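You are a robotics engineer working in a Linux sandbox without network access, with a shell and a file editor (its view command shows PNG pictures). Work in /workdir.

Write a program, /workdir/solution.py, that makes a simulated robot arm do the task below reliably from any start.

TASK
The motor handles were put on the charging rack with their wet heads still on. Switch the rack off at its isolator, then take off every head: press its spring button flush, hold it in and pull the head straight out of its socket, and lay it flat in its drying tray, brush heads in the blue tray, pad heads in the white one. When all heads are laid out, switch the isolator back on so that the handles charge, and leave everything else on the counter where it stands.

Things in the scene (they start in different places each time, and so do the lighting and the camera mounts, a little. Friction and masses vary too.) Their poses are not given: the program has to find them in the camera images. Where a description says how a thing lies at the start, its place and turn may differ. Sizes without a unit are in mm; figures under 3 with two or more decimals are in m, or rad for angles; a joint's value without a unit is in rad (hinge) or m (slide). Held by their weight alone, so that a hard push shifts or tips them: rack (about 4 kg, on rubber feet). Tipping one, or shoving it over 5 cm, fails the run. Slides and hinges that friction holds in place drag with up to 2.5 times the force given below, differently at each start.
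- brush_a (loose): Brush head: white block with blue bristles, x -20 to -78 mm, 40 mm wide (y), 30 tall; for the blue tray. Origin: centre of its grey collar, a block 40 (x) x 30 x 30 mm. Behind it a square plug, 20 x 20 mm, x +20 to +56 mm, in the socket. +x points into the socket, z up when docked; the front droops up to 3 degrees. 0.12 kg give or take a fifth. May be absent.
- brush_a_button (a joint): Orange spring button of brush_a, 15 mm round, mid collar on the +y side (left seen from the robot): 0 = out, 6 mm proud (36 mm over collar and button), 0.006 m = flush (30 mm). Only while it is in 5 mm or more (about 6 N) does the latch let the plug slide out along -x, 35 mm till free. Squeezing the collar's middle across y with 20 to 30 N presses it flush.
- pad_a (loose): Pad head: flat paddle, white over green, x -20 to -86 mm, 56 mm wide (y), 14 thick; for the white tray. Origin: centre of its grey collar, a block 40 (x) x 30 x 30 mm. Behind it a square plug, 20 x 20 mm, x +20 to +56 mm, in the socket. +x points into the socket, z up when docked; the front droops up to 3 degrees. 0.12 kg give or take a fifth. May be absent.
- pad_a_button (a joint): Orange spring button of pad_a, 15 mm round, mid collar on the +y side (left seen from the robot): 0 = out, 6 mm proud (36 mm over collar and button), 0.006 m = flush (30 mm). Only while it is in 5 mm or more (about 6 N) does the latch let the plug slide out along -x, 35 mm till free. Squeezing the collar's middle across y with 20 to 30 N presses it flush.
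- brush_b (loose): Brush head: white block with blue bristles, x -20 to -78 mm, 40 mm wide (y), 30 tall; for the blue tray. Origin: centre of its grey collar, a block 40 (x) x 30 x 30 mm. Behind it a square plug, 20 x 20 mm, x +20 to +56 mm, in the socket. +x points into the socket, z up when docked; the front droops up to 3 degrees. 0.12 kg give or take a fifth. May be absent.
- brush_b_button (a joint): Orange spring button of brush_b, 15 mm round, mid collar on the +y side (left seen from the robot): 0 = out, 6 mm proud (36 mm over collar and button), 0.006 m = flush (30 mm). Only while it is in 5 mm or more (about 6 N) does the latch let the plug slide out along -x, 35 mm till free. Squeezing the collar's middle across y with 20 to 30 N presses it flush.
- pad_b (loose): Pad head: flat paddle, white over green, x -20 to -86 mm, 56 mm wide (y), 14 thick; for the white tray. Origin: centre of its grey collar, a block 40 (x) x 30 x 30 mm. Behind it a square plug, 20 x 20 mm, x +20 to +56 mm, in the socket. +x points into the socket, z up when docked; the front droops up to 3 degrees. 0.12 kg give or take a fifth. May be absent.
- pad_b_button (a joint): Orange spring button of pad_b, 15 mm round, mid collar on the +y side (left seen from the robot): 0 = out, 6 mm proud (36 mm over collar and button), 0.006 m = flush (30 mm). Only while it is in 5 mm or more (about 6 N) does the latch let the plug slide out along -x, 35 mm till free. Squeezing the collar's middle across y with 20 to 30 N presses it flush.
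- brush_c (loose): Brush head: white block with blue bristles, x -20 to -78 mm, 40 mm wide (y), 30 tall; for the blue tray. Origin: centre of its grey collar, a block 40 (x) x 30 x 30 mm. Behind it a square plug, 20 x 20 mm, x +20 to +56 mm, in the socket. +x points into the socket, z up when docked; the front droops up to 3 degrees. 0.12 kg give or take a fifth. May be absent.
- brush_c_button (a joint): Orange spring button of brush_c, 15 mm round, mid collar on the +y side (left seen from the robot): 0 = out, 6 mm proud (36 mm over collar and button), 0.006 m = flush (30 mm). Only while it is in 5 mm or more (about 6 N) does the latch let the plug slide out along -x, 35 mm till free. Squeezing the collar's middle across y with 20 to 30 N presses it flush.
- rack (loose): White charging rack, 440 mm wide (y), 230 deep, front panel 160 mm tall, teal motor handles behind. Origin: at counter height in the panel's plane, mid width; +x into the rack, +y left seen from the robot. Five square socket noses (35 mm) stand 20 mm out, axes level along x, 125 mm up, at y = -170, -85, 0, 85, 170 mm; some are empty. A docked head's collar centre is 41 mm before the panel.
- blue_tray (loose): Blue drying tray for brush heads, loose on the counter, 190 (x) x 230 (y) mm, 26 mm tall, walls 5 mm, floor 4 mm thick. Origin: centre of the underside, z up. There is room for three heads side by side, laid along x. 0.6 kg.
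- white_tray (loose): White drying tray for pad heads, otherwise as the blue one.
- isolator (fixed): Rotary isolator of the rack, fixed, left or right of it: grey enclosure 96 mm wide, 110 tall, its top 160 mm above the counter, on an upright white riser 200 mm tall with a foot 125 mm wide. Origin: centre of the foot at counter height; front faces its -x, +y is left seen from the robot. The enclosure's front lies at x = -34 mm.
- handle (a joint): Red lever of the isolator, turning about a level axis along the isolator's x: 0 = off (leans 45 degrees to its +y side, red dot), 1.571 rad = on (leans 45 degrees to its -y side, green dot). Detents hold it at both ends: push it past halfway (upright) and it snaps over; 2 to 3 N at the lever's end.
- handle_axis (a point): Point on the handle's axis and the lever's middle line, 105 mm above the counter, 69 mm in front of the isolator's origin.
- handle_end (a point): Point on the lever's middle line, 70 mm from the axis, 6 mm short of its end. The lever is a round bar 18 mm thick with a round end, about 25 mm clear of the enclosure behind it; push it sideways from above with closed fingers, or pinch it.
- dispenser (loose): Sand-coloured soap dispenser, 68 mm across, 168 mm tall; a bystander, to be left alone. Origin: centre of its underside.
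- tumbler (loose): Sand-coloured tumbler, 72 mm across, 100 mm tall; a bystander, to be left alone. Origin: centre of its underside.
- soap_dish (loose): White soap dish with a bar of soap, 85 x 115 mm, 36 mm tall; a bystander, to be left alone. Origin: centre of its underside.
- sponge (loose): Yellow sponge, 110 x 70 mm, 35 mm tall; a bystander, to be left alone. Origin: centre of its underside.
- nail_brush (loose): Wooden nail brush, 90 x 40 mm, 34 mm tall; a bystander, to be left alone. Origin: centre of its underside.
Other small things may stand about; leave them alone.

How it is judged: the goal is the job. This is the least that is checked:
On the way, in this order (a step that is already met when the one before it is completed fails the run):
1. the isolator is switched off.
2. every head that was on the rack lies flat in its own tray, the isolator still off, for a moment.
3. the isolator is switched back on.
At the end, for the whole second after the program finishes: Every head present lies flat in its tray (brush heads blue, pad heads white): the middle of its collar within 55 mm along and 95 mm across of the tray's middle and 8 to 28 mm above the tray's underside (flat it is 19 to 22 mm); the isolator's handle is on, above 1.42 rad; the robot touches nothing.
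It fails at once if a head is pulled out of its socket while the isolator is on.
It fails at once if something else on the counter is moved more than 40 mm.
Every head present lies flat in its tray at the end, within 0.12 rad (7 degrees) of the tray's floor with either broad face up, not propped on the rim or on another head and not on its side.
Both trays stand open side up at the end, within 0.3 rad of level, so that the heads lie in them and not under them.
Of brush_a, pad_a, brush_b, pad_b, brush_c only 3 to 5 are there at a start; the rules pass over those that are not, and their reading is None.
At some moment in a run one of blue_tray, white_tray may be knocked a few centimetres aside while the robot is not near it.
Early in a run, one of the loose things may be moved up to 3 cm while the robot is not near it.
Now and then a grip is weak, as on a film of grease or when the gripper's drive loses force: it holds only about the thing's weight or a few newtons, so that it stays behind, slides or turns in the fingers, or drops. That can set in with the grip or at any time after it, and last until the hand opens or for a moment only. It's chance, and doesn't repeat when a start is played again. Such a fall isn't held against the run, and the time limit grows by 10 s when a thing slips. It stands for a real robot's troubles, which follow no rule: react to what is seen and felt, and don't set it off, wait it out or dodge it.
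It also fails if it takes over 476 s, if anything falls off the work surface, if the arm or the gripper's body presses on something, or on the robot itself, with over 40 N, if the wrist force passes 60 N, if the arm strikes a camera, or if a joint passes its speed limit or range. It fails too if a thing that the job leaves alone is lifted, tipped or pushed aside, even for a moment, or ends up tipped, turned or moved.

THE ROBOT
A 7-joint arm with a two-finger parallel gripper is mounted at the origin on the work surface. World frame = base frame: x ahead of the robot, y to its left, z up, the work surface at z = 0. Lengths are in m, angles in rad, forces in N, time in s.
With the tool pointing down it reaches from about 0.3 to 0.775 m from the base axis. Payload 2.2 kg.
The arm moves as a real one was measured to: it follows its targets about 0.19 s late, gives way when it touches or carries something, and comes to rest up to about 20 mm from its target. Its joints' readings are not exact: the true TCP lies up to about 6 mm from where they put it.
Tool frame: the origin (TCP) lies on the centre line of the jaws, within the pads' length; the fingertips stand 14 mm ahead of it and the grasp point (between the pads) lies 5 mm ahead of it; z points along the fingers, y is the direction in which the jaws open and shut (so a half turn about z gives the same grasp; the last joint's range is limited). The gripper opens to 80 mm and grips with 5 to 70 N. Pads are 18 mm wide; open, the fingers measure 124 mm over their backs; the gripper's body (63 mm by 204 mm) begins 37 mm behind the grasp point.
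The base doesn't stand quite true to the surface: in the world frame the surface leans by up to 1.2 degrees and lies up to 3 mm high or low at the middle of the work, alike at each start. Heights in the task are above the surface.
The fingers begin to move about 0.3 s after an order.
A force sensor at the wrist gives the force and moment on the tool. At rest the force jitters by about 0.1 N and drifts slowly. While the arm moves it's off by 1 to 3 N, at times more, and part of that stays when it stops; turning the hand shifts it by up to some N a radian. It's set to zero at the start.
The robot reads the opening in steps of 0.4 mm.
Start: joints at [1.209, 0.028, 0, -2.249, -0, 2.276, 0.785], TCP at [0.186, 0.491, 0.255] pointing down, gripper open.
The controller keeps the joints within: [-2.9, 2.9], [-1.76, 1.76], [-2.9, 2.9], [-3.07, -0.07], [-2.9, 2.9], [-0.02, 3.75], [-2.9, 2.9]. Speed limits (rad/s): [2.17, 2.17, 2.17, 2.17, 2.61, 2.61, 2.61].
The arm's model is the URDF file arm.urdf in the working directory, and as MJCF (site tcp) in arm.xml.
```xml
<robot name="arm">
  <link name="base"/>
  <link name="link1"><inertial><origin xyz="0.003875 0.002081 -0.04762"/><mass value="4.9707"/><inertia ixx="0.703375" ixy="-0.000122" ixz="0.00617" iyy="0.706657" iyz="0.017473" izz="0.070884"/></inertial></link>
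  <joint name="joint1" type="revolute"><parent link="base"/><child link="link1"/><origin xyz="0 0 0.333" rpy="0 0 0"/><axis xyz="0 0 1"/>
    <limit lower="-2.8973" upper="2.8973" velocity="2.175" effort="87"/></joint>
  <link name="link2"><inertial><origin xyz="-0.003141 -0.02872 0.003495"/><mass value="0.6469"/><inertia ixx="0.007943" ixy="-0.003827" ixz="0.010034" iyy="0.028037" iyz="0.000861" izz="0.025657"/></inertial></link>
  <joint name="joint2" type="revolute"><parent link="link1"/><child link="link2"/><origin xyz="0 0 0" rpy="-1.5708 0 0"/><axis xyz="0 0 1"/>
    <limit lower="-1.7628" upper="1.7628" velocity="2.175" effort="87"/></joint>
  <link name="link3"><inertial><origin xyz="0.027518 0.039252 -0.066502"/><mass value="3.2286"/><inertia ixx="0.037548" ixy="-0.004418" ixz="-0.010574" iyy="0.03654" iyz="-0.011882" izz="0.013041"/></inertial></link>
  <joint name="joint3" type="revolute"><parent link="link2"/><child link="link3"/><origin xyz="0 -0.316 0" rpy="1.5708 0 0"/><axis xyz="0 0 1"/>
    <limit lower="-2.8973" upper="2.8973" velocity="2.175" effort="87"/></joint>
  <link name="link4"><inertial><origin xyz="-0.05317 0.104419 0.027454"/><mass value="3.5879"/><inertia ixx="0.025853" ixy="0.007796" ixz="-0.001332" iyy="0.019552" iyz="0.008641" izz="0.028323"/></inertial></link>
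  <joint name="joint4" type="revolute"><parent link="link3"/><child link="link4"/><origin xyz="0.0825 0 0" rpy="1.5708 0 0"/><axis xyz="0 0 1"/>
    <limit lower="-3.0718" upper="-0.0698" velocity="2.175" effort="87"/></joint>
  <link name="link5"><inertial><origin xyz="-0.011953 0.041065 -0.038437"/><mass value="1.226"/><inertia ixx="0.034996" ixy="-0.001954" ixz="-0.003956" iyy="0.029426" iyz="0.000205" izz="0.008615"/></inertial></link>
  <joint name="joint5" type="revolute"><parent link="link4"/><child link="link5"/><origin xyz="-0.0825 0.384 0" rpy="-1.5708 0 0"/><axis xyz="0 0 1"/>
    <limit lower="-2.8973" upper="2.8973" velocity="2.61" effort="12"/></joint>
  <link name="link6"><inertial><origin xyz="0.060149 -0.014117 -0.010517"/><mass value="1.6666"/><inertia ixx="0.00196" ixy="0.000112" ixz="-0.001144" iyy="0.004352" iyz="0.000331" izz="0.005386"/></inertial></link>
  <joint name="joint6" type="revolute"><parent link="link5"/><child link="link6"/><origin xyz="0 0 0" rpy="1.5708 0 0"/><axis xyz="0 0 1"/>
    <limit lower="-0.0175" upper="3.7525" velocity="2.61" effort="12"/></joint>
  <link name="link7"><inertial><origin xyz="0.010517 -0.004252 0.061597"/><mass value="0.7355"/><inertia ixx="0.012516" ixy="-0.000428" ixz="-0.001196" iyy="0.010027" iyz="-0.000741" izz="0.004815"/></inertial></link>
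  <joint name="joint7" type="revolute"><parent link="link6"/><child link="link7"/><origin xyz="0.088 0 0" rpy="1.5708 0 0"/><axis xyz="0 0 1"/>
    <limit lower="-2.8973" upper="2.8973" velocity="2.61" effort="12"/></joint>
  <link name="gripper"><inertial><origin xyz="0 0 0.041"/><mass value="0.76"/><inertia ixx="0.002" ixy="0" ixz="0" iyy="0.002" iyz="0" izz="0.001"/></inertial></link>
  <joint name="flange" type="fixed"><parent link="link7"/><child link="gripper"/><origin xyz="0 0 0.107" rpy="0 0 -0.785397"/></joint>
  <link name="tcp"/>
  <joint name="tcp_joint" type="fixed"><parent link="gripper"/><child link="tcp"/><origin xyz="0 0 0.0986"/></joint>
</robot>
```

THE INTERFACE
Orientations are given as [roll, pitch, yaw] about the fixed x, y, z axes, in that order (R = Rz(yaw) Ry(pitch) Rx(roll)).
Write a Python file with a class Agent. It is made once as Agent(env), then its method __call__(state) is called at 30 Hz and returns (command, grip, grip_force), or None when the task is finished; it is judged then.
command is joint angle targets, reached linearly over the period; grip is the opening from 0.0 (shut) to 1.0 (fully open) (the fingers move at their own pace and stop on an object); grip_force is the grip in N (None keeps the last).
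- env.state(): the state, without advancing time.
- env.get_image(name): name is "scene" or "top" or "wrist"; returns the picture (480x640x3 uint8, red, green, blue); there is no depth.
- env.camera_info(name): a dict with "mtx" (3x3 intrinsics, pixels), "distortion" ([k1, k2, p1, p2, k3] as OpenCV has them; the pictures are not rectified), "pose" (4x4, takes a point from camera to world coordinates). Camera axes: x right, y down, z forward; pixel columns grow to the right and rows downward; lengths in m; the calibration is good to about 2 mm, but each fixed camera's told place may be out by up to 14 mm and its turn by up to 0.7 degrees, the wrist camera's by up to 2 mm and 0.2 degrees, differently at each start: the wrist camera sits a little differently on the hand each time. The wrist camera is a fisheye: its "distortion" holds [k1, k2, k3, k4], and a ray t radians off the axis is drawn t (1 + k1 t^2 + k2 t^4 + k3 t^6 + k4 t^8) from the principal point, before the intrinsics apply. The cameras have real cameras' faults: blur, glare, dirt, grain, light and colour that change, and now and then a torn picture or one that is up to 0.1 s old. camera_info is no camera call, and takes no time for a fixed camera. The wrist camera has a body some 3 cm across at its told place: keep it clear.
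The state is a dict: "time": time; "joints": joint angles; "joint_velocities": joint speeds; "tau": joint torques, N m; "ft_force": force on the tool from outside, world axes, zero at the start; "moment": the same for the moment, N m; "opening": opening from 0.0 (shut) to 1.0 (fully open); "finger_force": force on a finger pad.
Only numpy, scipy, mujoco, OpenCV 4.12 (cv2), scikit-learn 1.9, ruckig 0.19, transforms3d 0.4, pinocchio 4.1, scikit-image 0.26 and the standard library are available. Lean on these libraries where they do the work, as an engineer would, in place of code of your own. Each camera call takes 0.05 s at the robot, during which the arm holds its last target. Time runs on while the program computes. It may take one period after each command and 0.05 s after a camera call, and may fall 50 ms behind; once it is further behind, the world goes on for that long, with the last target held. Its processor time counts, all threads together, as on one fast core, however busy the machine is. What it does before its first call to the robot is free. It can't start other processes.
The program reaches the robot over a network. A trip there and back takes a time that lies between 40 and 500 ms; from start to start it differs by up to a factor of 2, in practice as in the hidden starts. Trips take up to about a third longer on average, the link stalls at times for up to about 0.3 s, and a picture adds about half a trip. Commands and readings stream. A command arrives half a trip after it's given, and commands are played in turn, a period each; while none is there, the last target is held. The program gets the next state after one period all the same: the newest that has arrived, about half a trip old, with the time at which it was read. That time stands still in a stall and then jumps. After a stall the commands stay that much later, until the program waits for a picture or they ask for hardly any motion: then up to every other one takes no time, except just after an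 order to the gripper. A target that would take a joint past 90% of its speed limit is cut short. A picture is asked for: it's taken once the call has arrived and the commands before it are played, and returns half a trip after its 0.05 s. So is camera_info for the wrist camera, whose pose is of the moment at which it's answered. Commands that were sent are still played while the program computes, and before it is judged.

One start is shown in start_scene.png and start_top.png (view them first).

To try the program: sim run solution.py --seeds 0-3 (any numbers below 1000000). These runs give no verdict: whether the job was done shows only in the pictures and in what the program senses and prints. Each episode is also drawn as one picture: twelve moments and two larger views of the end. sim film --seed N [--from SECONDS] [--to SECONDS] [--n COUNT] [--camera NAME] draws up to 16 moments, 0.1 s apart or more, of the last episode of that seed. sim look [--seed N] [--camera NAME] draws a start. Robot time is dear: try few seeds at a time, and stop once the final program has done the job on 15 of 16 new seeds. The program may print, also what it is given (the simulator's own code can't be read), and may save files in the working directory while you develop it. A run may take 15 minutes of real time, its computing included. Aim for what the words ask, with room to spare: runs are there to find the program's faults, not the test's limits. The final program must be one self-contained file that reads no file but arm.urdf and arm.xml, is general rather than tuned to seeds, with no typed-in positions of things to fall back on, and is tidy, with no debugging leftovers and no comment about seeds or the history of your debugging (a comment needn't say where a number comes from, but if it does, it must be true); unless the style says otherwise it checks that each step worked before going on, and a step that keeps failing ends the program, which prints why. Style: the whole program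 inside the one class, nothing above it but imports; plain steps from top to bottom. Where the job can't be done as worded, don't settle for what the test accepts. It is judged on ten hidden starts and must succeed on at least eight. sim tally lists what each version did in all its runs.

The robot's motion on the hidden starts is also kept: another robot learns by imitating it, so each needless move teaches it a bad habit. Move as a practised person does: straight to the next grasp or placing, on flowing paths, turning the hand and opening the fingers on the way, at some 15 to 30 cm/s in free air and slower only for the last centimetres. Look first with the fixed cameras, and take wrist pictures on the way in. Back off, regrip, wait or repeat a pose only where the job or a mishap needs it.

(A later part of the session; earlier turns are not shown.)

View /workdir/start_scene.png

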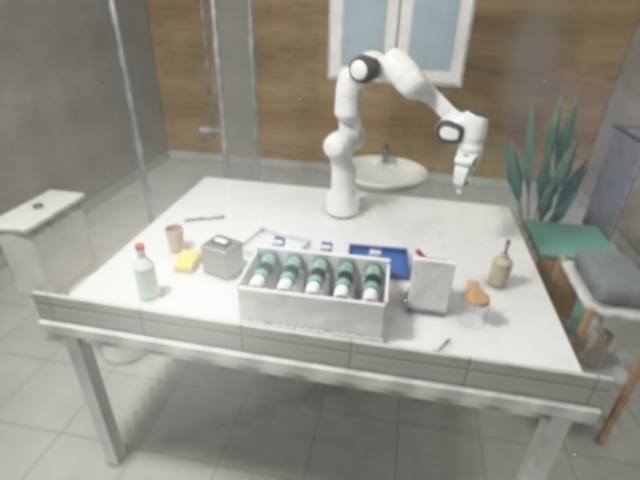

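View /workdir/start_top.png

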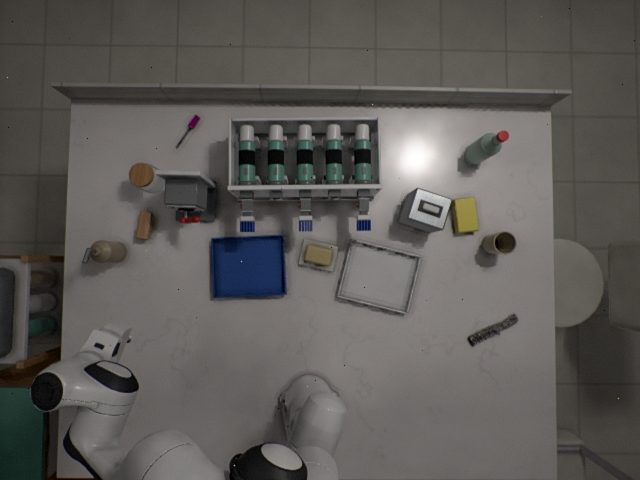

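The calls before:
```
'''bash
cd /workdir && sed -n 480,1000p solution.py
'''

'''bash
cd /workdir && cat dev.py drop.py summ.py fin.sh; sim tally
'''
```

```text
        middle = self.frame(self.apply(self.rack, [-0.2, 0, 0]))
        for kind, model in self.tray_model.items():
            pose, score = self.search(shot, self.whole(model), middle, 0.02, (0.22, 0.56), self.turns(0.75), 0.004, allowed=free)
            if score > 0.25:
                trays[kind] = pose
        return trays

    def read_socket(self, shot, socket):
        """The kind of head that a socket would hold, and how clearly its outline shows."""
        seat = self.rack @ self.seat(socket)
        front = self.apply(seat, [(x, y, 0.005) for x in (-0.052, -0.060, -0.068) for y in np.linspace(-0.012, 0.012, 5)])
        front = front[self.visible(shot, front, [])]
        if len(front) < 4:
            return None, 0.0
        kind = "brush" if self.tint_at(shot, front, "blue").mean() > 0.2 else "pad"
        return kind, self.search(shot, self.whole(self.outline_model[kind]), seat, 0.012, 0.004, [0], 0.002,
                                 [(self.rack_model.spans, self.rack)])[1]

    def measure_isolator(self, on):
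        """Fit the isolator in a wrist picture, and take the top camera's error out of the other poses."""
        parts = self.isolator_parts(on)
        for _ in range(self.TRIES):
            shot = yield from self.look()
            pose, score = self.search(shot, parts, self.isolator, 0.15, 0.045, self.turns(0.1), 0.002)
            pose, found = self.refine(shot, parts, pose, [0.01, 0.01, 0.006, 0.004, 0.004, 0.05], (7, 5, 3, 2, 2))
            if score > 0.25 and found > 0.35:
                shift = self.frame(pose[:3, 3] - self.isolator[:3, 3])
                self.isolator, self.rack = pose, shift @ self.rack
                self.trays = {kind: shift @ tray for kind, tray in self.trays.items()}
                return
        raise RuntimeError("the wrist camera does not find the isolator")

    def lever_shows(self, shot, on):
        """How red the picture is where the lever's outer part would be."""
        points = self.apply(self.isolator @ self.lever(on), np.linspace([0, 0, 0.05], [0, 0, 0.068], 6))
        return self.tint_at(shot, points, "red").mean()

    def measure_rack(self):
        """Fit the rack in a wrist picture, and read the sockets that it shows from nearer than before."""
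        parts = self.whole(self.rack_model)
        for _ in range(self.TRIES):
            shot = yield from self.look()
            level = self.frame(self.rack[:3, 3], self.heading(self.rack), roll=self.rack[2, 1])
            pose, score = self.search(shot, parts, level, 0.14, 0.045, self.turns(0.05), 0.003)
            pose, found = self.refine(shot, parts, pose, [0.01, 0.01, 0.01, 0.015, 0.005, 0.03], (8, 6, 4, 3, 2, 2))
            if score > 0.3 and found > 0.5:
                break
        else:
            raise RuntimeError("the wrist camera does not find the rack")
        self.rack = pose
        for tray in self.trays.values():    # the rack's roll shows how the counter leans
            tray[2, 3] = pose[2, 3] + pose[2, 1] * ((tray - pose)[:3, 3] @ pose[:3, 1])
        for socket, y in enumerate(self.SOCKETS):
            distance = abs((shot.pose - pose)[:3, 3] @ pose[:3, 1] - y)
            kind, score = self.read_socket(shot, socket) if distance < self.read_from[socket] + 0.02 else (None, 0.0)
            if kind:
                self.read_from[socket] = distance
                if score > 0.2:
                    self.docked[socket] = kind
                elif score < 0.1 or distance < 0.05:
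                    self.docked.pop(socket, None)
        return shot

    def find_in_socket(self, shot, socket):
        """The collar of a head that may be partly pulled out, as a level pose, or None."""
        parts, seat = self.whole(self.head_model[self.docked[socket]]), self.rack @ self.seat(socket)
        rack = [(self.rack_model.spans, self.rack)]
        pose, score = self.search(shot, parts, seat @ self.frame([-0.016, 0, 0]), 0.012, (0.02, 0.004), [0], 0.002, rack)
        if score < 0.3:
            return None
        pose = self.refine(shot, parts, pose, [0.004, 0.002, 0.003, 0.01, 0.1, 0.03], (5, 3, 2, 2), rack)[0]
        return seat @ self.frame((np.linalg.inv(seat) @ pose)[:3, 3] * [1, 0, 1])

    def measure_tray(self, kind):
        """Fit a tray in a wrist picture: it may have been knocked aside."""
        for attempt in range(self.TRIES):
            shot = yield from self.look()
            if self.fit_tray(shot, kind, 0.07 + 0.03 * attempt):
                return shot
        raise RuntimeError(f"the wrist camera does not find the {kind} heads' tray")

    def fit_trays_near(self, shot, point):
        for kind, tray in self.trays.items():
            if np.linalg.norm((tray[:3, 3] - point)[:2]) < 0.2:
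                self.fit_tray(shot, kind, 0.06)

    def fit_tray(self, shot, kind, reach):
        parts = self.whole(self.tray_model[kind])
        pose, score = self.search(shot, parts, self.trays[kind], 0.02, reach, self.turns(3 * reach, 0.07), 0.0035)
        if score > 0.25:
            self.trays[kind] = max((self.fit_rim(shot, kind, pose @ self.frame([0, 0, 0], turn)) for turn in self.turns(0.09, 0.015)),
                                   key=lambda option: option[1])[0]
        return score > 0.25

    def fit_rim(self, shot, kind, pose):
        """Centre a tray between its opposite rims: where the blue ends, or on the white one's bright crest.
        Unlike plain edges these are not mistaken for the shadows beside them. Return the pose and its score."""
        shift, total, steps = np.zeros(3), 0.0, np.arange(-20, 21) / 1000
        for axis, half, length in ((0, 0.092, 0.10), (1, 0.112, 0.08)):
            score = 0
            for side in (-1, 1):
                strip = np.stack(np.meshgrid(side * half + steps, np.linspace(-length, length, 24), 0.026), -1)[:, :, 0]
                strip = self.apply(pose, strip[..., [axis, 1 - axis, 2]])
                rgb = self.sample(shot, self.project(shot, strip.reshape(-1, 3)).reshape(*strip.shape[:2], 2))
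                if kind == "brush":
                    blue = self.tint(rgb, "blue")
                    response = side * (blue[:, 2:-6] - blue[:, 6:-2])
                else:
                    shade = np.log(rgb.mean(2) + 0.05)
                    response = np.clip((shade[:, 4:-4] - np.maximum(shade[:, :-8], shade[:, 8:])) / 0.08, 0, 1)
                score = score + gaussian_filter1d(response.mean(0), 1.5)
            shift[axis], total = steps[4:-4][score.argmax()], total + score.max()
        return pose @ self.frame(shift), total

    def measure_in_hand(self, shot, held):
        """How far the head has slid in the fingers, and the angle by which its near end has sunk."""
        level = shot.tool @ self.frame([0, 0, 0.005], roll=np.pi) @ self.frame([0, 0, 0], pitch=held.lean)
        parts = [(self.head_model[held.kind], self.frame([0, 0, 0], yaw=0 if held.facing > 0 else np.pi))]

        def fit(x, z, droop):
            guess = level @ self.frame([x, 0, z], pitch=-droop) @ self.frame(held.offset)
            return self.refine(shot, parts, guess, [0.004, 0.001, 0.003, 0.01, 0.08, 0.01], (8, 5, 3, 2))

        pose, found = fit(0, 0, 0)
        if found < 0.6:
            fits = [fit(x, -0.002, droop) for x in (-0.01, 0, 0.01, 0.02) for droop in np.arange(-0.4, 0.9, 0.2)]
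            pose, found = max([(pose, found + 0.1)] + fits, key=lambda option: option[1])
        pose = np.linalg.inv(level) @ pose
        return pose[:3, 3], np.arcsin(pose[2, 0])

    def lies_at(self, shot, kind, pose):
        fitted, found = self.refine(shot, self.whole(self.head_model[kind]), pose,
                                    [0.005, 0.005, 0.005, 0.02, 0.03, 0.05], (14, 9, 5, 3, 2))
        return found > 0.35 and np.linalg.norm((fitted - pose)[:3, 3]) < 0.012

    def find_loose(self, head):
        """Look down on where a loose head should be, from another side each time, and return its pose."""
        centre = np.r_[head.pose[:2, 3], self.trays[head.kind][2, 3] + 0.018]
        for attempt, (x, y) in enumerate(((0, 0), (-0.03, 0.08), (-0.03, -0.08), (-0.1, 0))):
            view = centre[:2] + [x - 0.09, y - 0.018]
            yield from self.move(np.r_[view * max(1, 0.34 / np.linalg.norm(view)), 0.19, 0, 0, 0], self.FAST)
            shot = yield from self.look()
            self.fit_trays_near(shot, centre)
            pose, score = self.fit_loose(shot, head, centre, 0.12 + 0.03 * attempt)
            if score > 0.82 - 0.04 * attempt:
                return pose
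        raise RuntimeError(f"a fallen {head.kind} head is nowhere to be seen")

    def fit_loose(self, shot, head, centre, reach):
        """Seek a head in any heading, on any of its long faces, on the counter or raised on something."""
        parts, solids = self.whole(self.head_model[head.kind]), self.obstacles()
        known = [pose[:2, 3] for _, pose in self.lying(without=head)]

        def unknown(places):
            return np.all([np.linalg.norm(places - place, axis=-1) > 0.02 for place in known], axis=0)

        def fit(guess):
            pose, score = self.search(shot, parts, guess, 0.01, 0.012, self.turns(0.1), 0.002, solids)
            pose, found = self.refine(shot, parts, pose, [0.004, 0.004, 0.004, 0.03, 0.1, 0.05], (4, 3, 2), solids)
            button = self.apply(pose, [(0, y, z) for y in (0.017, 0.019, 0.021) for z in (-0.005, 0, 0.005)])
            seen = self.visible(shot, button, [(parts[0][0].spans[:1], pose)])
            return pose, score + 0.5 * found + 0.2 * np.max(seen * self.tint_at(shot, button, "red"))

        rough = [self.search(shot, parts, self.frame(centre, quarter * np.pi / 2, roll=side * np.pi / 2), 0.01, reach,
                             self.turns(0.7, 0.14), 0.003, allowed=unknown) for side, quarter in product(range(2), range(4))]
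        fits = [fit(start @ self.frame([0, 0, 0], roll=roll * np.pi / 2))
                for start, _ in sorted(rough, key=lambda option: -option[1])[:3] for roll in range(4)]
        best = max(fits, key=lambda option: option[1])[0]
        sight = (shot.pose - best)[:3, 3]
        fits += [fit(self.frame(sight / sight[2] * rise) @ best) for rise in (0.012, 0.024, 0.036)]
        return max(fits, key=lambda option: option[1])

    def look(self):
        yield from self.come_to_rest()
        return self.photograph("wrist")

    def photograph(self, name):
        """A white-balanced picture with its camera's pose, and the parts of the hand that block its view."""
        wrist = name == "wrist"
        image = self.env.get_image(name)
        self.state = self.env.state()
        tool = self.kinematics(self.state["joints"])[0]
        image = cv2.GaussianBlur(image.astype(np.float32), (0, 0), 0.9 if wrist else 0.5)
        middle = image[100:340:4, 120:520:4].reshape(-1, 3) + 1
        middle = middle[middle.sum(1) >= np.median(middle.sum(1))]
        white = np.median(middle / middle.mean(1, keepdims=True), axis=0) * np.median(middle.mean(1))
        info, half = self.cameras[name], self.gap() * 500
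        hand = self.spans([(-22, 22, -102, 102, -100, -34), (-31.5, 31.5, -102, 102, -100, -46),
                           (-10, 10, half, half + 20, -34, 14), (-10, 10, -half - 20, -half, -34, 14)])
        return SimpleNamespace(image=image / white, mtx=info["mtx"], distortion=info["distortion"], fisheye=wrist,
                               pose=tool @ self.mount if wrist else info["pose"], tool=tool,
                               blockers=[(hand, tool)] if wrist else [])

    # ---------------------------------------------------------------- fitting models to pictures

    def build_models(self):
        """Boxes are (x0, x1, y0, y1, z0, z1 in mm, colour); details are measured from pictures."""
        collar = [(-20, 20, -15, 15, -15, 15, "grey"), (-7, 7, 15, 21, -7, 7, "red"), (20, 56, -10, 10, -10, 10, None)]
        fronts = {"brush": [(-30, -20, -11, 11, -11, 11, None), (-44, -30, -20, 20, -15, 15, None),
                            (-78, -44, -19, 19, -14, 14, "blue")],
                  "pad": [(-30, -20, -12, 12, -5, 5, None), (-86, -30, -28, 28, -7, 7, "not blue")]}
        self.head_model = {kind: self.model(collar + front) for kind, front in fronts.items()}
        self.outline_model = {kind: self.model([(*box[:6], None) for box in [(-20, 12, -15, 15, -15, 15)] + front])
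                              for kind, front in fronts.items()}
        rack = [(0, 12, -220, 220, 0, 160, None)]
        for y in np.array(self.SOCKETS) * 1000:
            rack += [(-20, 0, y - 17.5, y + 17.5, 107.5, 142.5, None), (22, 72, y - 22, y + 22, 134, 135, "teal"),
                     (118, 142, y - 21, y + 21, 134, 135, "teal")]
        self.rack_model = self.model(rack)
        walls = [(-95, -90, -115, 115, 0, 26, None), (90, 95, -115, 115, 0, 26, None),
                 (-90, 90, -115, -110, 0, 26, None), (-90, 90, 110, 115, 0, 26, None)]
        self.tray_model = {kind: self.model(walls + [(-90, 90, -110, 110, 0, 4, colour)])
                           for kind, colour in (("brush", "blue"), ("pad", "not blue"))}
        self.isolator_model = self.model([(-30, 48, -46, 46, 50, 160, None), (48, 61, -61, 61, 10, 200, None),
                                          (-57, 61, -61, 61, 0, 10, None)])
        self.lever_model = self.model([(-7, 7, -5, 5, -12, 70, "red")])
        body = [(x, y, z) for x in (-31.5, 31.5) for y in np.linspace(-102, 102, 9) for z in (-32, -65, -100)]
        camera = [(78.6 + x, -18 + y, -77 + z) for x in (-16, 16) for y in (-16, 16) for z in (-16, 16)]
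        wrist = [(50 * np.cos(a), 50 * np.sin(a), -140) for a in np.arange(8) * np.pi / 4]
        plug = [(56, y, 5) for y in (-10, 10)]
        self.hand_points = np.array(body + camera + wrist + plug) / 1000

    @staticmethod
    def spans(boxes):
        return np.array([box[:6] for box in boxes], float).reshape(-1, 3, 2) / 1000

    @staticmethod
    def whole(model):
        return [(model, np.eye(4))]

    @staticmethod
    def turns(most, step=0.05):
        return np.linspace(-most, most, 2 * round(most / step) + 1)

    def model(self, boxes):
        """Sample the edges and the coloured faces of boxes. The round teal handles count by their colour alone."""
        spans, axes, edges, patches = self.spans(boxes), np.eye(3), [], {}

        def ticks(span, step):
            count = int(np.ptp(span) / step) + 1
            return span[0] + (np.arange(count) + 0.5) / count * np.ptp(span)

        for span, (*_, colour) in zip(spans, boxes):
            step = np.ptp(span, axis=1).max() / 6
            for a, b, c in ((0, 1, 2), (1, 2, 0), (2, 0, 1)):
                if colour:
                    patches.setdefault(colour, []).extend(w * axes[a] + u * axes[b] + v * axes[c] for w in span[a]
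                                                          for u in ticks(span[b], step) for v in ticks(span[c], step))
                if colour != "teal":
                    edges += [(t * axes[a] + u * axes[b] + v * axes[c], axes[a])
< truncated lines 251-268 >
... y = x / z, y / z
            s = x * x + y * y
            gain = 1 + s * (k[0] + s * (k[1] + s * k[4]))
            x, y = (x * gain + 2 * k[2] * x * y + k[3] * (s + 2 * x * x),
                    y * gain + 2 * k[3] * x * y + k[2] * (s + 2 * y * y))
        return np.stack([shot.mtx[0, 0] * x + shot.mtx[0, 2], shot.mtx[1, 1] * y + shot.mtx[1, 2]], -1)

    @staticmethod
    def sample(shot, pixels):
        return cv2.remap(shot.image, pixels.astype(np.float32), None, cv2.INTER_LINEAR, borderMode=cv2.BORDER_REPLICATE)

    def visible(self, shot, points, solids):
        """Which world points the camera sees past the solids and the robot's hand."""
        seen = np.ones(len(points), bool)
        for spans, pose in solids + shot.blockers:
            inverse = np.linalg.inv(pose)
            eye = self.apply(inverse, shot.pose[:3, 3])
            ray = (self.apply(inverse, points) - eye + 1e-9).T.astype(np.float32)
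            a = (spans[:, :, 0] + 2e-4 - eye).astype(np.float32)[..., None] / ray
            b = (spans[:, :, 1] - 2e-4 - eye).astype(np.float32)[..., None] / ray
            enter, leave = np.minimum(a, b).max(1), np.maximum(a, b).min(1)
            seen &= ~((enter < leave) & (enter < 1) & (leave > 0)).any(0)
        ray = points - shot.pose[:3, 3]
        return seen & (ray @ shot.pose[:3, 2] > 0.35 * np.linalg.norm(ray, axis=1))

    def edges(self, shot, parts, pose, others):
        """Visible edge points and their directions, in the frame of a thing made of (model, offset) parts."""
        points = np.vstack([self.apply(offset, model.points) for model, offset in parts])
        tangents = np.vstack([model.tangents @ offset[:3, :3].T for model, offset in parts])
        solids = [(model.spans, pose @ offset) for model, offset in parts] + list(others)
        seen = self.visible(shot, self.apply(pose, points), solids)
        return points[seen], tangents[seen]

    @staticmethod
    def tint(rgb, colour):
        """How strongly white-balanced pixels show a colour, from 0 to 1; "not blue" counts blue against."""
        total = rgb.sum(-1)
        r, g, b = np.moveaxis(rgb, -1, 0) / (total + 0.1)
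        if colour == "teal":
            return np.clip((np.minimum(g - r, 3 * (g - b) + 0.06) - 0.03) / 0.06, 0, 1)
        if colour == "red":
            return np.clip((r - np.maximum(g, b) - 0.7 * np.abs(g - b) - 0.04) / 0.1, 0, 1)
        blue = np.clip((b - np.maximum(r, g) - 0.02) / 0.08, 0, 1)
        return {"blue": blue, "not blue": -blue, "grey": np.clip((2.3 - total) / 0.6, 0, 1) * (1 - blue)}[colour]

    def tint_at(self, shot, points, colour):
        return self.tint(self.sample(shot, self.project(shot, points)[None]), colour)[0]

    def plan_view(self, shot, centre, half, cell):
        """The picture laid out on the level plane through centre, rows along x, and its cells' places."""
        xs, ys = (centre[k] + cell * np.arange(-half[k], half[k] + 1) for k in (0, 1))
        grid = np.stack(np.meshgrid(xs, ys, centre[2], indexing="ij"), -1)[:, :, 0]
        return self.sample(shot, self.project(shot, grid.reshape(-1, 3)).reshape(len(xs), len(ys), 2)), grid

    def blobs(self, shot, colour, height):
        """The places of each patch of a colour within the arm's working area."""
        view, grid = self.plan_view(shot, np.array([0.55, 0, height]), (100, 170), 0.004)
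        labels = cv2.connectedComponents((self.tint(view, colour) > 0.5).astype(np.uint8))[1]
        return [grid[labels == k] for k in np.flatnonzero(np.bincount(labels.ravel()) > 8) if k]

    def search(self, shot, parts, guess, height, reach, turns, cell, others=(), allowed=None):
        """Slide and turn a thing over the plan view at a height above its origin. Return the best pose and its score:
        the agreement of edge directions, plus a share for each colour."""
        eye, centre = shot.pose[:3, 3], guess[:3, 3] + [0, 0, height]

        def flatten(points):
            return (eye + (points - eye) * ((centre[2] - eye[2]) / (points[:, 2:] - eye[2])) - centre)[:, :2] / cell

        points, tangents = self.edges(shot, parts, guess, others)
        level = np.abs(tangents @ guess[2, :3]) < 0.7
        points, tangents = points[level], tangents[level]
        if len(points) < 10:
            return guess, 0.0
        solids = [(model.spans, guess @ offset) for model, offset in parts] + list(others)
        patches = {colour: self.apply(offset, p) for model, offset in parts for colour, p in model.patches.items()}
        patches = {colour: p[self.visible(shot, self.apply(guess, p), solids)] for colour, p in patches.items()}
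        poses = [self.frame(guess[:3, 3], turn) @ self.frame(-guess[:3, 3]) @ guess for turn in turns]
        extent = np.vstack([flatten(self.apply(pose, np.vstack([points, *patches.values()]))) for pose in poses])
        low, high = np.floor(extent.min(0)).astype(int), np.ceil(extent.max(0)).astype(int)
        half, margin = (high - low + 1) // 2, np.ceil(np.broadcast_to(reach, 2) / cell).astype(int)
        view = self.plan_view(shot, centre + np.r_[(low + half) * cell, 0], half + margin, cell)[0]

        shade = cv2.GaussianBlur(np.log(view.mean(2) + 0.15), (0, 0), 0.7)
        gx, gy = cv2.Sobel(shade, -1, 0, 1, scale=0.125), cv2.Sobel(shade, -1, 1, 0, scale=0.125)
        strength = gx * gx + gy * gy + 0.03 ** 2
        layers = [cv2.GaussianBlur(layer / strength, (0, 0), 0.7) for layer in (gy * gy - gx * gx, -2 * gx * gy)]
        layers += [self.tint(view, colour) for colour in patches]
        shifts = (np.moveaxis(np.indices(2 * margin + 1), 0, -1) - margin) * cell
        best = (guess, -np.inf)
        for pose in poses:
            along = tangents @ pose[:3, :3].T
            angle = 2 * np.arctan2(along[:, 1], along[:, 0])
            marks = [(points, np.cos(angle) / len(points)), (points, np.sin(angle) / len(points))]
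            marks += [(p, (0.15 if colour in ("red", "grey") else 0.3) / max(len(p), 12)) for colour, p in patches.items()]
            score = np.where(allowed(guess[:2, 3] + shifts), 0.0, -1.0) if allowed else 0.0
            for layer, (p, weight) in zip(layers, marks):
                template = np.zeros(2 * half + 1, np.float32)
                np.add.at(template, tuple((np.rint(flatten(self.apply(pose, p))).astype(int) - low).T), weight)
                score = score + cv2.matchTemplate(layer.astype(np.float32), template, cv2.TM_CCORR)
            if score.max() > best[1]:
                best = (self.frame(np.r_[shifts.reshape(-1, 2)[score.argmax()], 0]) @ pose, float(score.max()))
        return best

    def refine(self, shot, parts, pose, spread, widths, others=()):
        """Pull a thing's edges onto the picture's, sought within ever fewer pixels (widths); spread is how far the pose
        may be out along and about its axes. Return the pose and the share of its edges that was found."""
        points, tangents = self.edges(shot, parts, pose, others)
        if len(points) < 20:
            return pose, 0.0
        total, prior = np.zeros(6), np.diag(1 / np.square(spread))
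        for width in widths:
            world = self.apply(pose, points)
            pixels = self.project(shot, world)
            jacobian = np.stack([self.project(shot, world + 1e-3 * axis) - pixels for axis in pose[:3, :3].T], -1) * 1e3
            along = np.einsum("nij,nj->ni", jacobian, tangents)
            length = np.linalg.norm(along, axis=1) + 1e-6
            along /= length[:, None]
            normal = along[:, ::-1] * [1, -1]

            across = np.arange(-width - 1, width + 1.1, 0.5)
            line = pixels[:, None] + across[:, None] * normal[:, None]
            profile = np.log(sum(self.sample(shot, line + k * along[:, None]) for k in (-2, 0, 2)) / 3 + 0.15)
            slope = np.linalg.norm(profile[:, 4:] - profile[:, :-4], axis=2)
            peak = (slope[:, 1:-1] >= slope[:, :-2]) & (slope[:, 1:-1] >= slope[:, 2:])
            merit = slope[:, 1:-1] * peak * np.exp(-0.5 * (across[3:-3] / width) ** 2)
            pick, any_peak = merit.argmax(1), peak.any(1)
            left, top, right = (slope[np.arange(len(pick)), pick + k] for k in range(3))
            error = across[3:-3][pick] + any_peak * 0.25 * (right - left) / np.maximum(2 * top - left - right, 1e-3)
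            trust = any_peak * np.clip(top / 0.12 - 0.3, 0, 1) * np.minimum(length * 0.0015, 1)

            rows = np.einsum("ni,nij->nj", normal, jacobian)
            rows = np.hstack([rows, np.cross(points, rows)])
            step = np.zeros(6)
            for _ in range(4):
                weight = 0.3 * trust / (1 + ((error - rows @ step) / (0.35 * width)) ** 2) ** 2
                step = np.linalg.solve(rows.T * weight @ rows + prior, rows.T @ (weight * error) - prior @ total)
            total += step
            pose = pose @ self.frame(step[:3], step[5], step[4], step[3])
        return pose, float(np.mean(any_peak & (top > 0.06) & (np.abs(error - rows @ step) < 1.2)))

    # ---------------------------------------------------------------- moving

    def start(self):
        self.cameras = {name: self.env.camera_info(name) for name in ("top", "wrist")}
        self.state = self.env.state()
        self.aim = np.array(self.state["joints"])
        self.mount = np.linalg.inv(self.kinematics(self.aim)[0]) @ self.cameras["wrist"]["pose"]
        self.goal = self.actual_hand()
        window = np.hanning(17)[1:-1]
        self.smoothing = window / window.sum()
        self.aims = deque([self.aim] * len(window), len(window))
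        self.path = deque([self.aim] * self.RATE, self.RATE)
        self.sliding, self.trim = np.zeros(7), np.zeros(7)
        self.opening, self.load, self.touching = 0.08, 0.0, False

    def move(self, target, speed, trouble=None):
        """Lead the hand's goal straight to target; successive moves blend. False if trouble() cut it short."""
        share = 0
        while share < 1:
            if trouble and trouble():
                return False
            rest = target - self.goal
            share = 1 / max(round(max(np.linalg.norm(rest[:3]) / speed, np.abs(rest[3:]).max() / self.TURN) * self.RATE), 1)
            aim = self.solve(self.goal + share * rest, self.aim)
            pace = min(1, self.JOINT_SPEED / self.RATE / (np.abs(aim - self.aim).max() + 1e-9))
            share *= pace
            self.goal, self.aim = self.goal + share * rest, self.aim + pace * (aim - self.aim)
            yield self.command()
        return True

    def halt(self):
        """Drop the part of the path that is still being smoothed."""
        self.aim = self.path[-1]
        self.aims.extend([self.aim] * len(self.aims))
        self.goal = self.hand_of(self.aim)

    def pause(self, seconds):
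        for _ in range(round(seconds * self.RATE)):
            yield self.command()

    def wait_for(self, condition, seconds):
        """Hold still until the condition is met, for at most so long by the robot's clock."""
        deadline = self.state["time"] + seconds
        while not condition() and self.state["time"] < deadline:
            yield self.command()
        return condition()

    def come_to_rest(self):
        while np.abs(np.array(self.aims) - self.aim).max() + np.abs(self.path[-5] - self.aim).max() > 1e-4:
            yield self.command()

    def command(self):
        """One period of the smoothed path, with the offset that the soft arm needs to follow it."""
        self.aims.append(self.aim)
        joints = self.smoothing @ np.array(self.aims)
        step, last_step = joints - self.path[-1], self.path[-1] - self.path[-2]
        self.path.append(joints)
        self.sliding = np.clip(self.sliding + np.clip(step / 0.001, -0.5, 0.5), -1, 1)
        self.kinematics(joints)
        flange, inertia = np.zeros((6, 7)), np.zeros(7)
        mujoco.mj_jacBody(self.arm, self.arm_data, flange[:3], flange[3:], self.arm.body("gripper").id)
        mujoco.mj_crb(self.arm, self.arm_data)
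        mujoco.mj_mulM(self.arm, self.arm_data, inertia, (step - last_step) * self.RATE ** 2)
        stiffness = flange.T * self.HAND_STIFFNESS @ flange + np.diag(self.JOINT_STIFFNESS)
        damping = flange.T * self.HAND_DAMPING @ flange + np.diag(self.JOINT_DAMPING)
        if not self.touching:
            # The readings are late by an unknown time, so they are held against the nearest point of the recent path.
            errors = np.array(self.path) - self.state["joints"]
            error = errors[np.einsum("ni,ij,nj->n", errors, stiffness, errors).argmin()]
            self.trim = np.clip(self.trim + 0.6 / self.RATE * stiffness @ error, -1.5, 1.5)
        torque = (inertia + damping @ step * self.RATE + self.FRICTION * self.sliding + self.trim
                  + flange[2] * (self.UNBALANCED_WEIGHT + self.load))
        limits = self.arm.jnt_range + [0.03, -0.03]
        return np.clip(joints + np.linalg.solve(stiffness, torque), *limits.T), self.opening / 0.08, self.GRIP_FORCE

    def kinematics(self, joints):
        """The tool's pose and Jacobian."""
        self.arm_data.qpos[:] = joints
        mujoco.mj_kinematics(self.arm, self.arm_data)
        mujoco.mj_comPos(self.arm, self.arm_data)
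        pose, jacobian = np.eye(4), np.zeros((6, 7))
        pose[:3, :3], pose[:3, 3] = self.arm_data.site_xmat[0].reshape(3, 3), self.arm_data.site_xpos[0]
        mujoco.mj_jacSite(self.arm, self.arm_data, jacobian[:3], jacobian[3:], 0)
        return pose, jacobian

    def solve(self, hand, joints):
        """Inverse kinematics from nearby joints; the spare freedom eases the elbow and the forearm's twist to zero."""
        target, ease = self.tool_pose(hand), -0.05 * joints * [0, 0, 1, 0, 1, 0, 0]
        for wish in (ease, np.zeros(7)):
            pose, jacobian = self.kinematics(joints)
            error = np.r_[(target - pose)[:3, 3], Rotation.from_matrix(target[:3, :3] @ pose[:3, :3].T).as_rotvec()]
            joints = joints + wish + jacobian.T @ np.linalg.solve(jacobian @ jacobian.T + 1e-5 * np.eye(6), error - jacobian @ wish)
        return joints

    def hand_at(self, thing, point, tilt=0.0):
        """The hand at a point of a thing's frame, facing along the thing's x."""
        return np.r_[self.apply(thing, point), 0.0, tilt, self.heading(thing)]

    def hand_of(self, joints):
        tool = self.kinematics(joints)[0]
        roll, pitch, yaw = Rotation.from_matrix(tool[:3, :3] * [1, -1, -1]).as_euler("xyz")
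        rough_yaw = joints[0] + joints[2] - joints[4] - joints[6] + np.pi / 4
        return np.r_[self.apply(tool, [0, 0, 0.005]), roll, -pitch, np.unwrap([rough_yaw, yaw])[1]]

    def actual_hand(self):
        return self.hand_of(self.state["joints"])

    def tool_pose(self, hand):
        pose = self.frame(hand[:3], hand[5], -hand[4], np.pi + hand[3])
        pose[:3, 3] -= 0.005 * pose[:3, 2]
        return pose

    @staticmethod
    def frame(position, yaw=0.0, pitch=0.0, roll=0.0):
```

```text
import sys,time,pickle,os,numpy as np,traceback
sys.path.insert(0,'/workdir')
import solution
np.set_printoptions(precision=3,suppress=True,linewidth=170)
class Agent(solution.Agent):
    def __init__(s,env):
        s.log=[];s.shots=[];s.ev=[];s.fn=f'/workdir/data/r_{int(time.time()*100)%10**8}_{os.getpid()%1000}.pkl'
        class E:
            def state(_): return env.state()
            def camera_info(_,n): return env.camera_info(n)
            def get_image(_,n): s.raw=env.get_image(n); return s.raw
        super().__init__(E())
    def photograph(s,n):
        sh=super().photograph(n); d=dict(vars(sh)); d['image']=s.raw; d['gain']=s.raw.mean((0,1))/sh.image.mean((0,1)); d['state']=s.state; d['i']=len(s.log)
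        d['world']={k:(__import__('copy').deepcopy(getattr(s,k))) for k in('rack','isolator','trays','docked') if hasattr(s,k)}; d['laid']=list(s.laid); d['loose']=__import__('copy').deepcopy(s.loose)
        s.shots.append(d); s.ev.append(f'shot {len(s.shots)-1} t={s.state["time"]:.1f} by {sys._getframe(2).f_code.co_name} err={(s.actual_hand()-s.goal)*1e3} v={abs(s.state["joint_velocities"]).max():.3f} gap={s.gap()*1e3:.1f}'); return sh
    def note(s,w,r,t):
        T=r[0]; s.ev.append(f'   {w} {sys._getframe(2).f_code.co_name} {np.round(T[:3,3]*1e3,1)} {np.round(np.degrees(solution.Rotation.from_matrix(T[:3,:3]).as_euler("xyz")),1)} q={r[1]:.2f} {time.process_time()-t:.2f}s'); return r
    def search(s,*a,**k): t=time.process_time(); return s.note('search',super().search(*a,**k),t)
    def refine(s,*a,**k): t=time.process_time(); return s.note('refine',super().refine(*a,**k),t)
    def __call__(s,st):
        try: r=super().__call__(st)
        except Exception: print(traceback.format_exc()); r=None
        if r is None:
            pickle.dump(dict(log=s.log,shots=s.shots,ev=s.ev),open(s.fn,'wb')); print(s.fn)
        else: s.log.append((s.state,r[0],r[1],s.path[-1],s.trim,s.touching))
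        return r
import sys; sys.path.insert(0,'/workdir')
import dev,numpy as np
class Agent(dev.Agent):
    """Test harness: lets go of heads at chosen distances along the way."""
    PLAN={2:0.03,4:.25}
    def __init__(s,env): super().__init__(env); s.n=0; s.dist=None; s.openfor=0
    def squeeze(s,w):
        r=yield from super().squeeze(w)
        if r: s.n+=1; s.dist=0; s.p=s.path[-1]
        return r
    def __call__(s,st):
        r=super().__call__(st)
        if r is None: return r
        if s.dist is not None and s.n in s.PLAN:
            s.dist+=np.linalg.norm(s.hand_of(s.path[-1])[:3]-s.hand_of(s.path[-2])[:3]); D=s.PLAN[s.n]
            if (D>0 and s.dist>D) or (s.dist>.15 and s.goal[2]<.16): s.dist=None; s.openfor=10; print('  [test] drop',s.n,round(st['time'],1))
        if s.openfor: s.openfor-=1; return r[0],max(r[1],(s.width+.014)/.08),r[2]
        return r
import sys,pickle,re,numpy as np
from show import *
for f in sys.argv[1:]:
    d=load(f); Q={}
    for e in d['ev']:
        m=re.match(r'\s+(search|refine) (\S+) .*q=(\S+)',e)
        if m: Q.setdefault(m[1][0]+':'+m[2],[]).append(m[3])
    L=d['log'];t=np.array([l[0]['time'] for l in L]);ff=np.array([l[0]['finger_force'] for l in L]);gap=np.array([l[0]['opening']*80 for l in L]);cmd=np.array([l[2] for l in L])
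    weak=(cmd==0)&(gap>5)&(gap<40)&(ff<26); F=np.array([l[0]['ft_force'] for l in L]); from scipy.signal import medfilt
    Fm=np.linalg.norm(medfilt(F,(5,1)),axis=1); runs=[(round(t[i],1),int(np.argmin(weak[i:])),round(ff[i+4],1),round(gap[i+4],1)) for i in range(1,len(t)-6) if weak[i:i+6].all() and not weak[i-1]]
    print(f,'Fmed',Fm.max().round(1),'@',t[Fm.argmax()].round(1),'weak',[tuple(map(float,r)) for r in runs])
    for k,v in Q.items():
        if len(v)<45: print('   ',k,' '.join(v))
    E=np.array([[float(x) for x in re.search(r'err=\[(.*)\]',e)[1].split()] for e in d['ev'] if e.startswith('shot')]); print('    max err',abs(E).max(0))
#!/bin/bash
# end views of the given film pictures, side by side
python - "$@" <<'P'
import sys,cv2,numpy as np
ims=[]
for f in sys.argv[1:]:
    im=cv2.imread(f)[675:]; im=np.hstack([im[100:400,0:600],cv2.resize(im[130:350,680:1120],(600,300),interpolation=cv2.INTER_CUBIC)]); cv2.putText(im,f.split('_')[-1][:-4],(5,290),0,.9,(0,0,255),2); ims.append(im)
cv2.imwrite('fin.png',np.vstack(ims))
P
version 1, probe0.py: 2 runs, on seeds 0-1; peak wrist force 0 N, highest fall 0 mm, largest shift of a thing to be left alone 0 mm
version 2, probe1.py: 1 runs, on seeds 1; peak wrist force 2 N, highest fall 0 mm, largest shift of a thing to be left alone 0 mm
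version 3, dev.py: 1 runs, on seeds 1; peak wrist force 13 N, highest fall 1 mm, largest shift of a thing to be left alone 0 mm
version 4, dev.py: 4 runs, on seeds 10-11,15,46; peak wrist force 17 N, highest fall 0 mm, largest shift of a thing to be left alone 4 mm
version 5, drop.py: 2 runs, on seeds 2-3; peak wrist force 35 N, highest fall 120 mm, largest shift of a thing to be left alone 0 mm
version 6, drop.py: 4 runs, on seeds 2,5,12,19; peak wrist force 16 N, highest fall 119 mm, largest shift of a thing to be left alone 0 mm
The program as it stands hasn't run.
```

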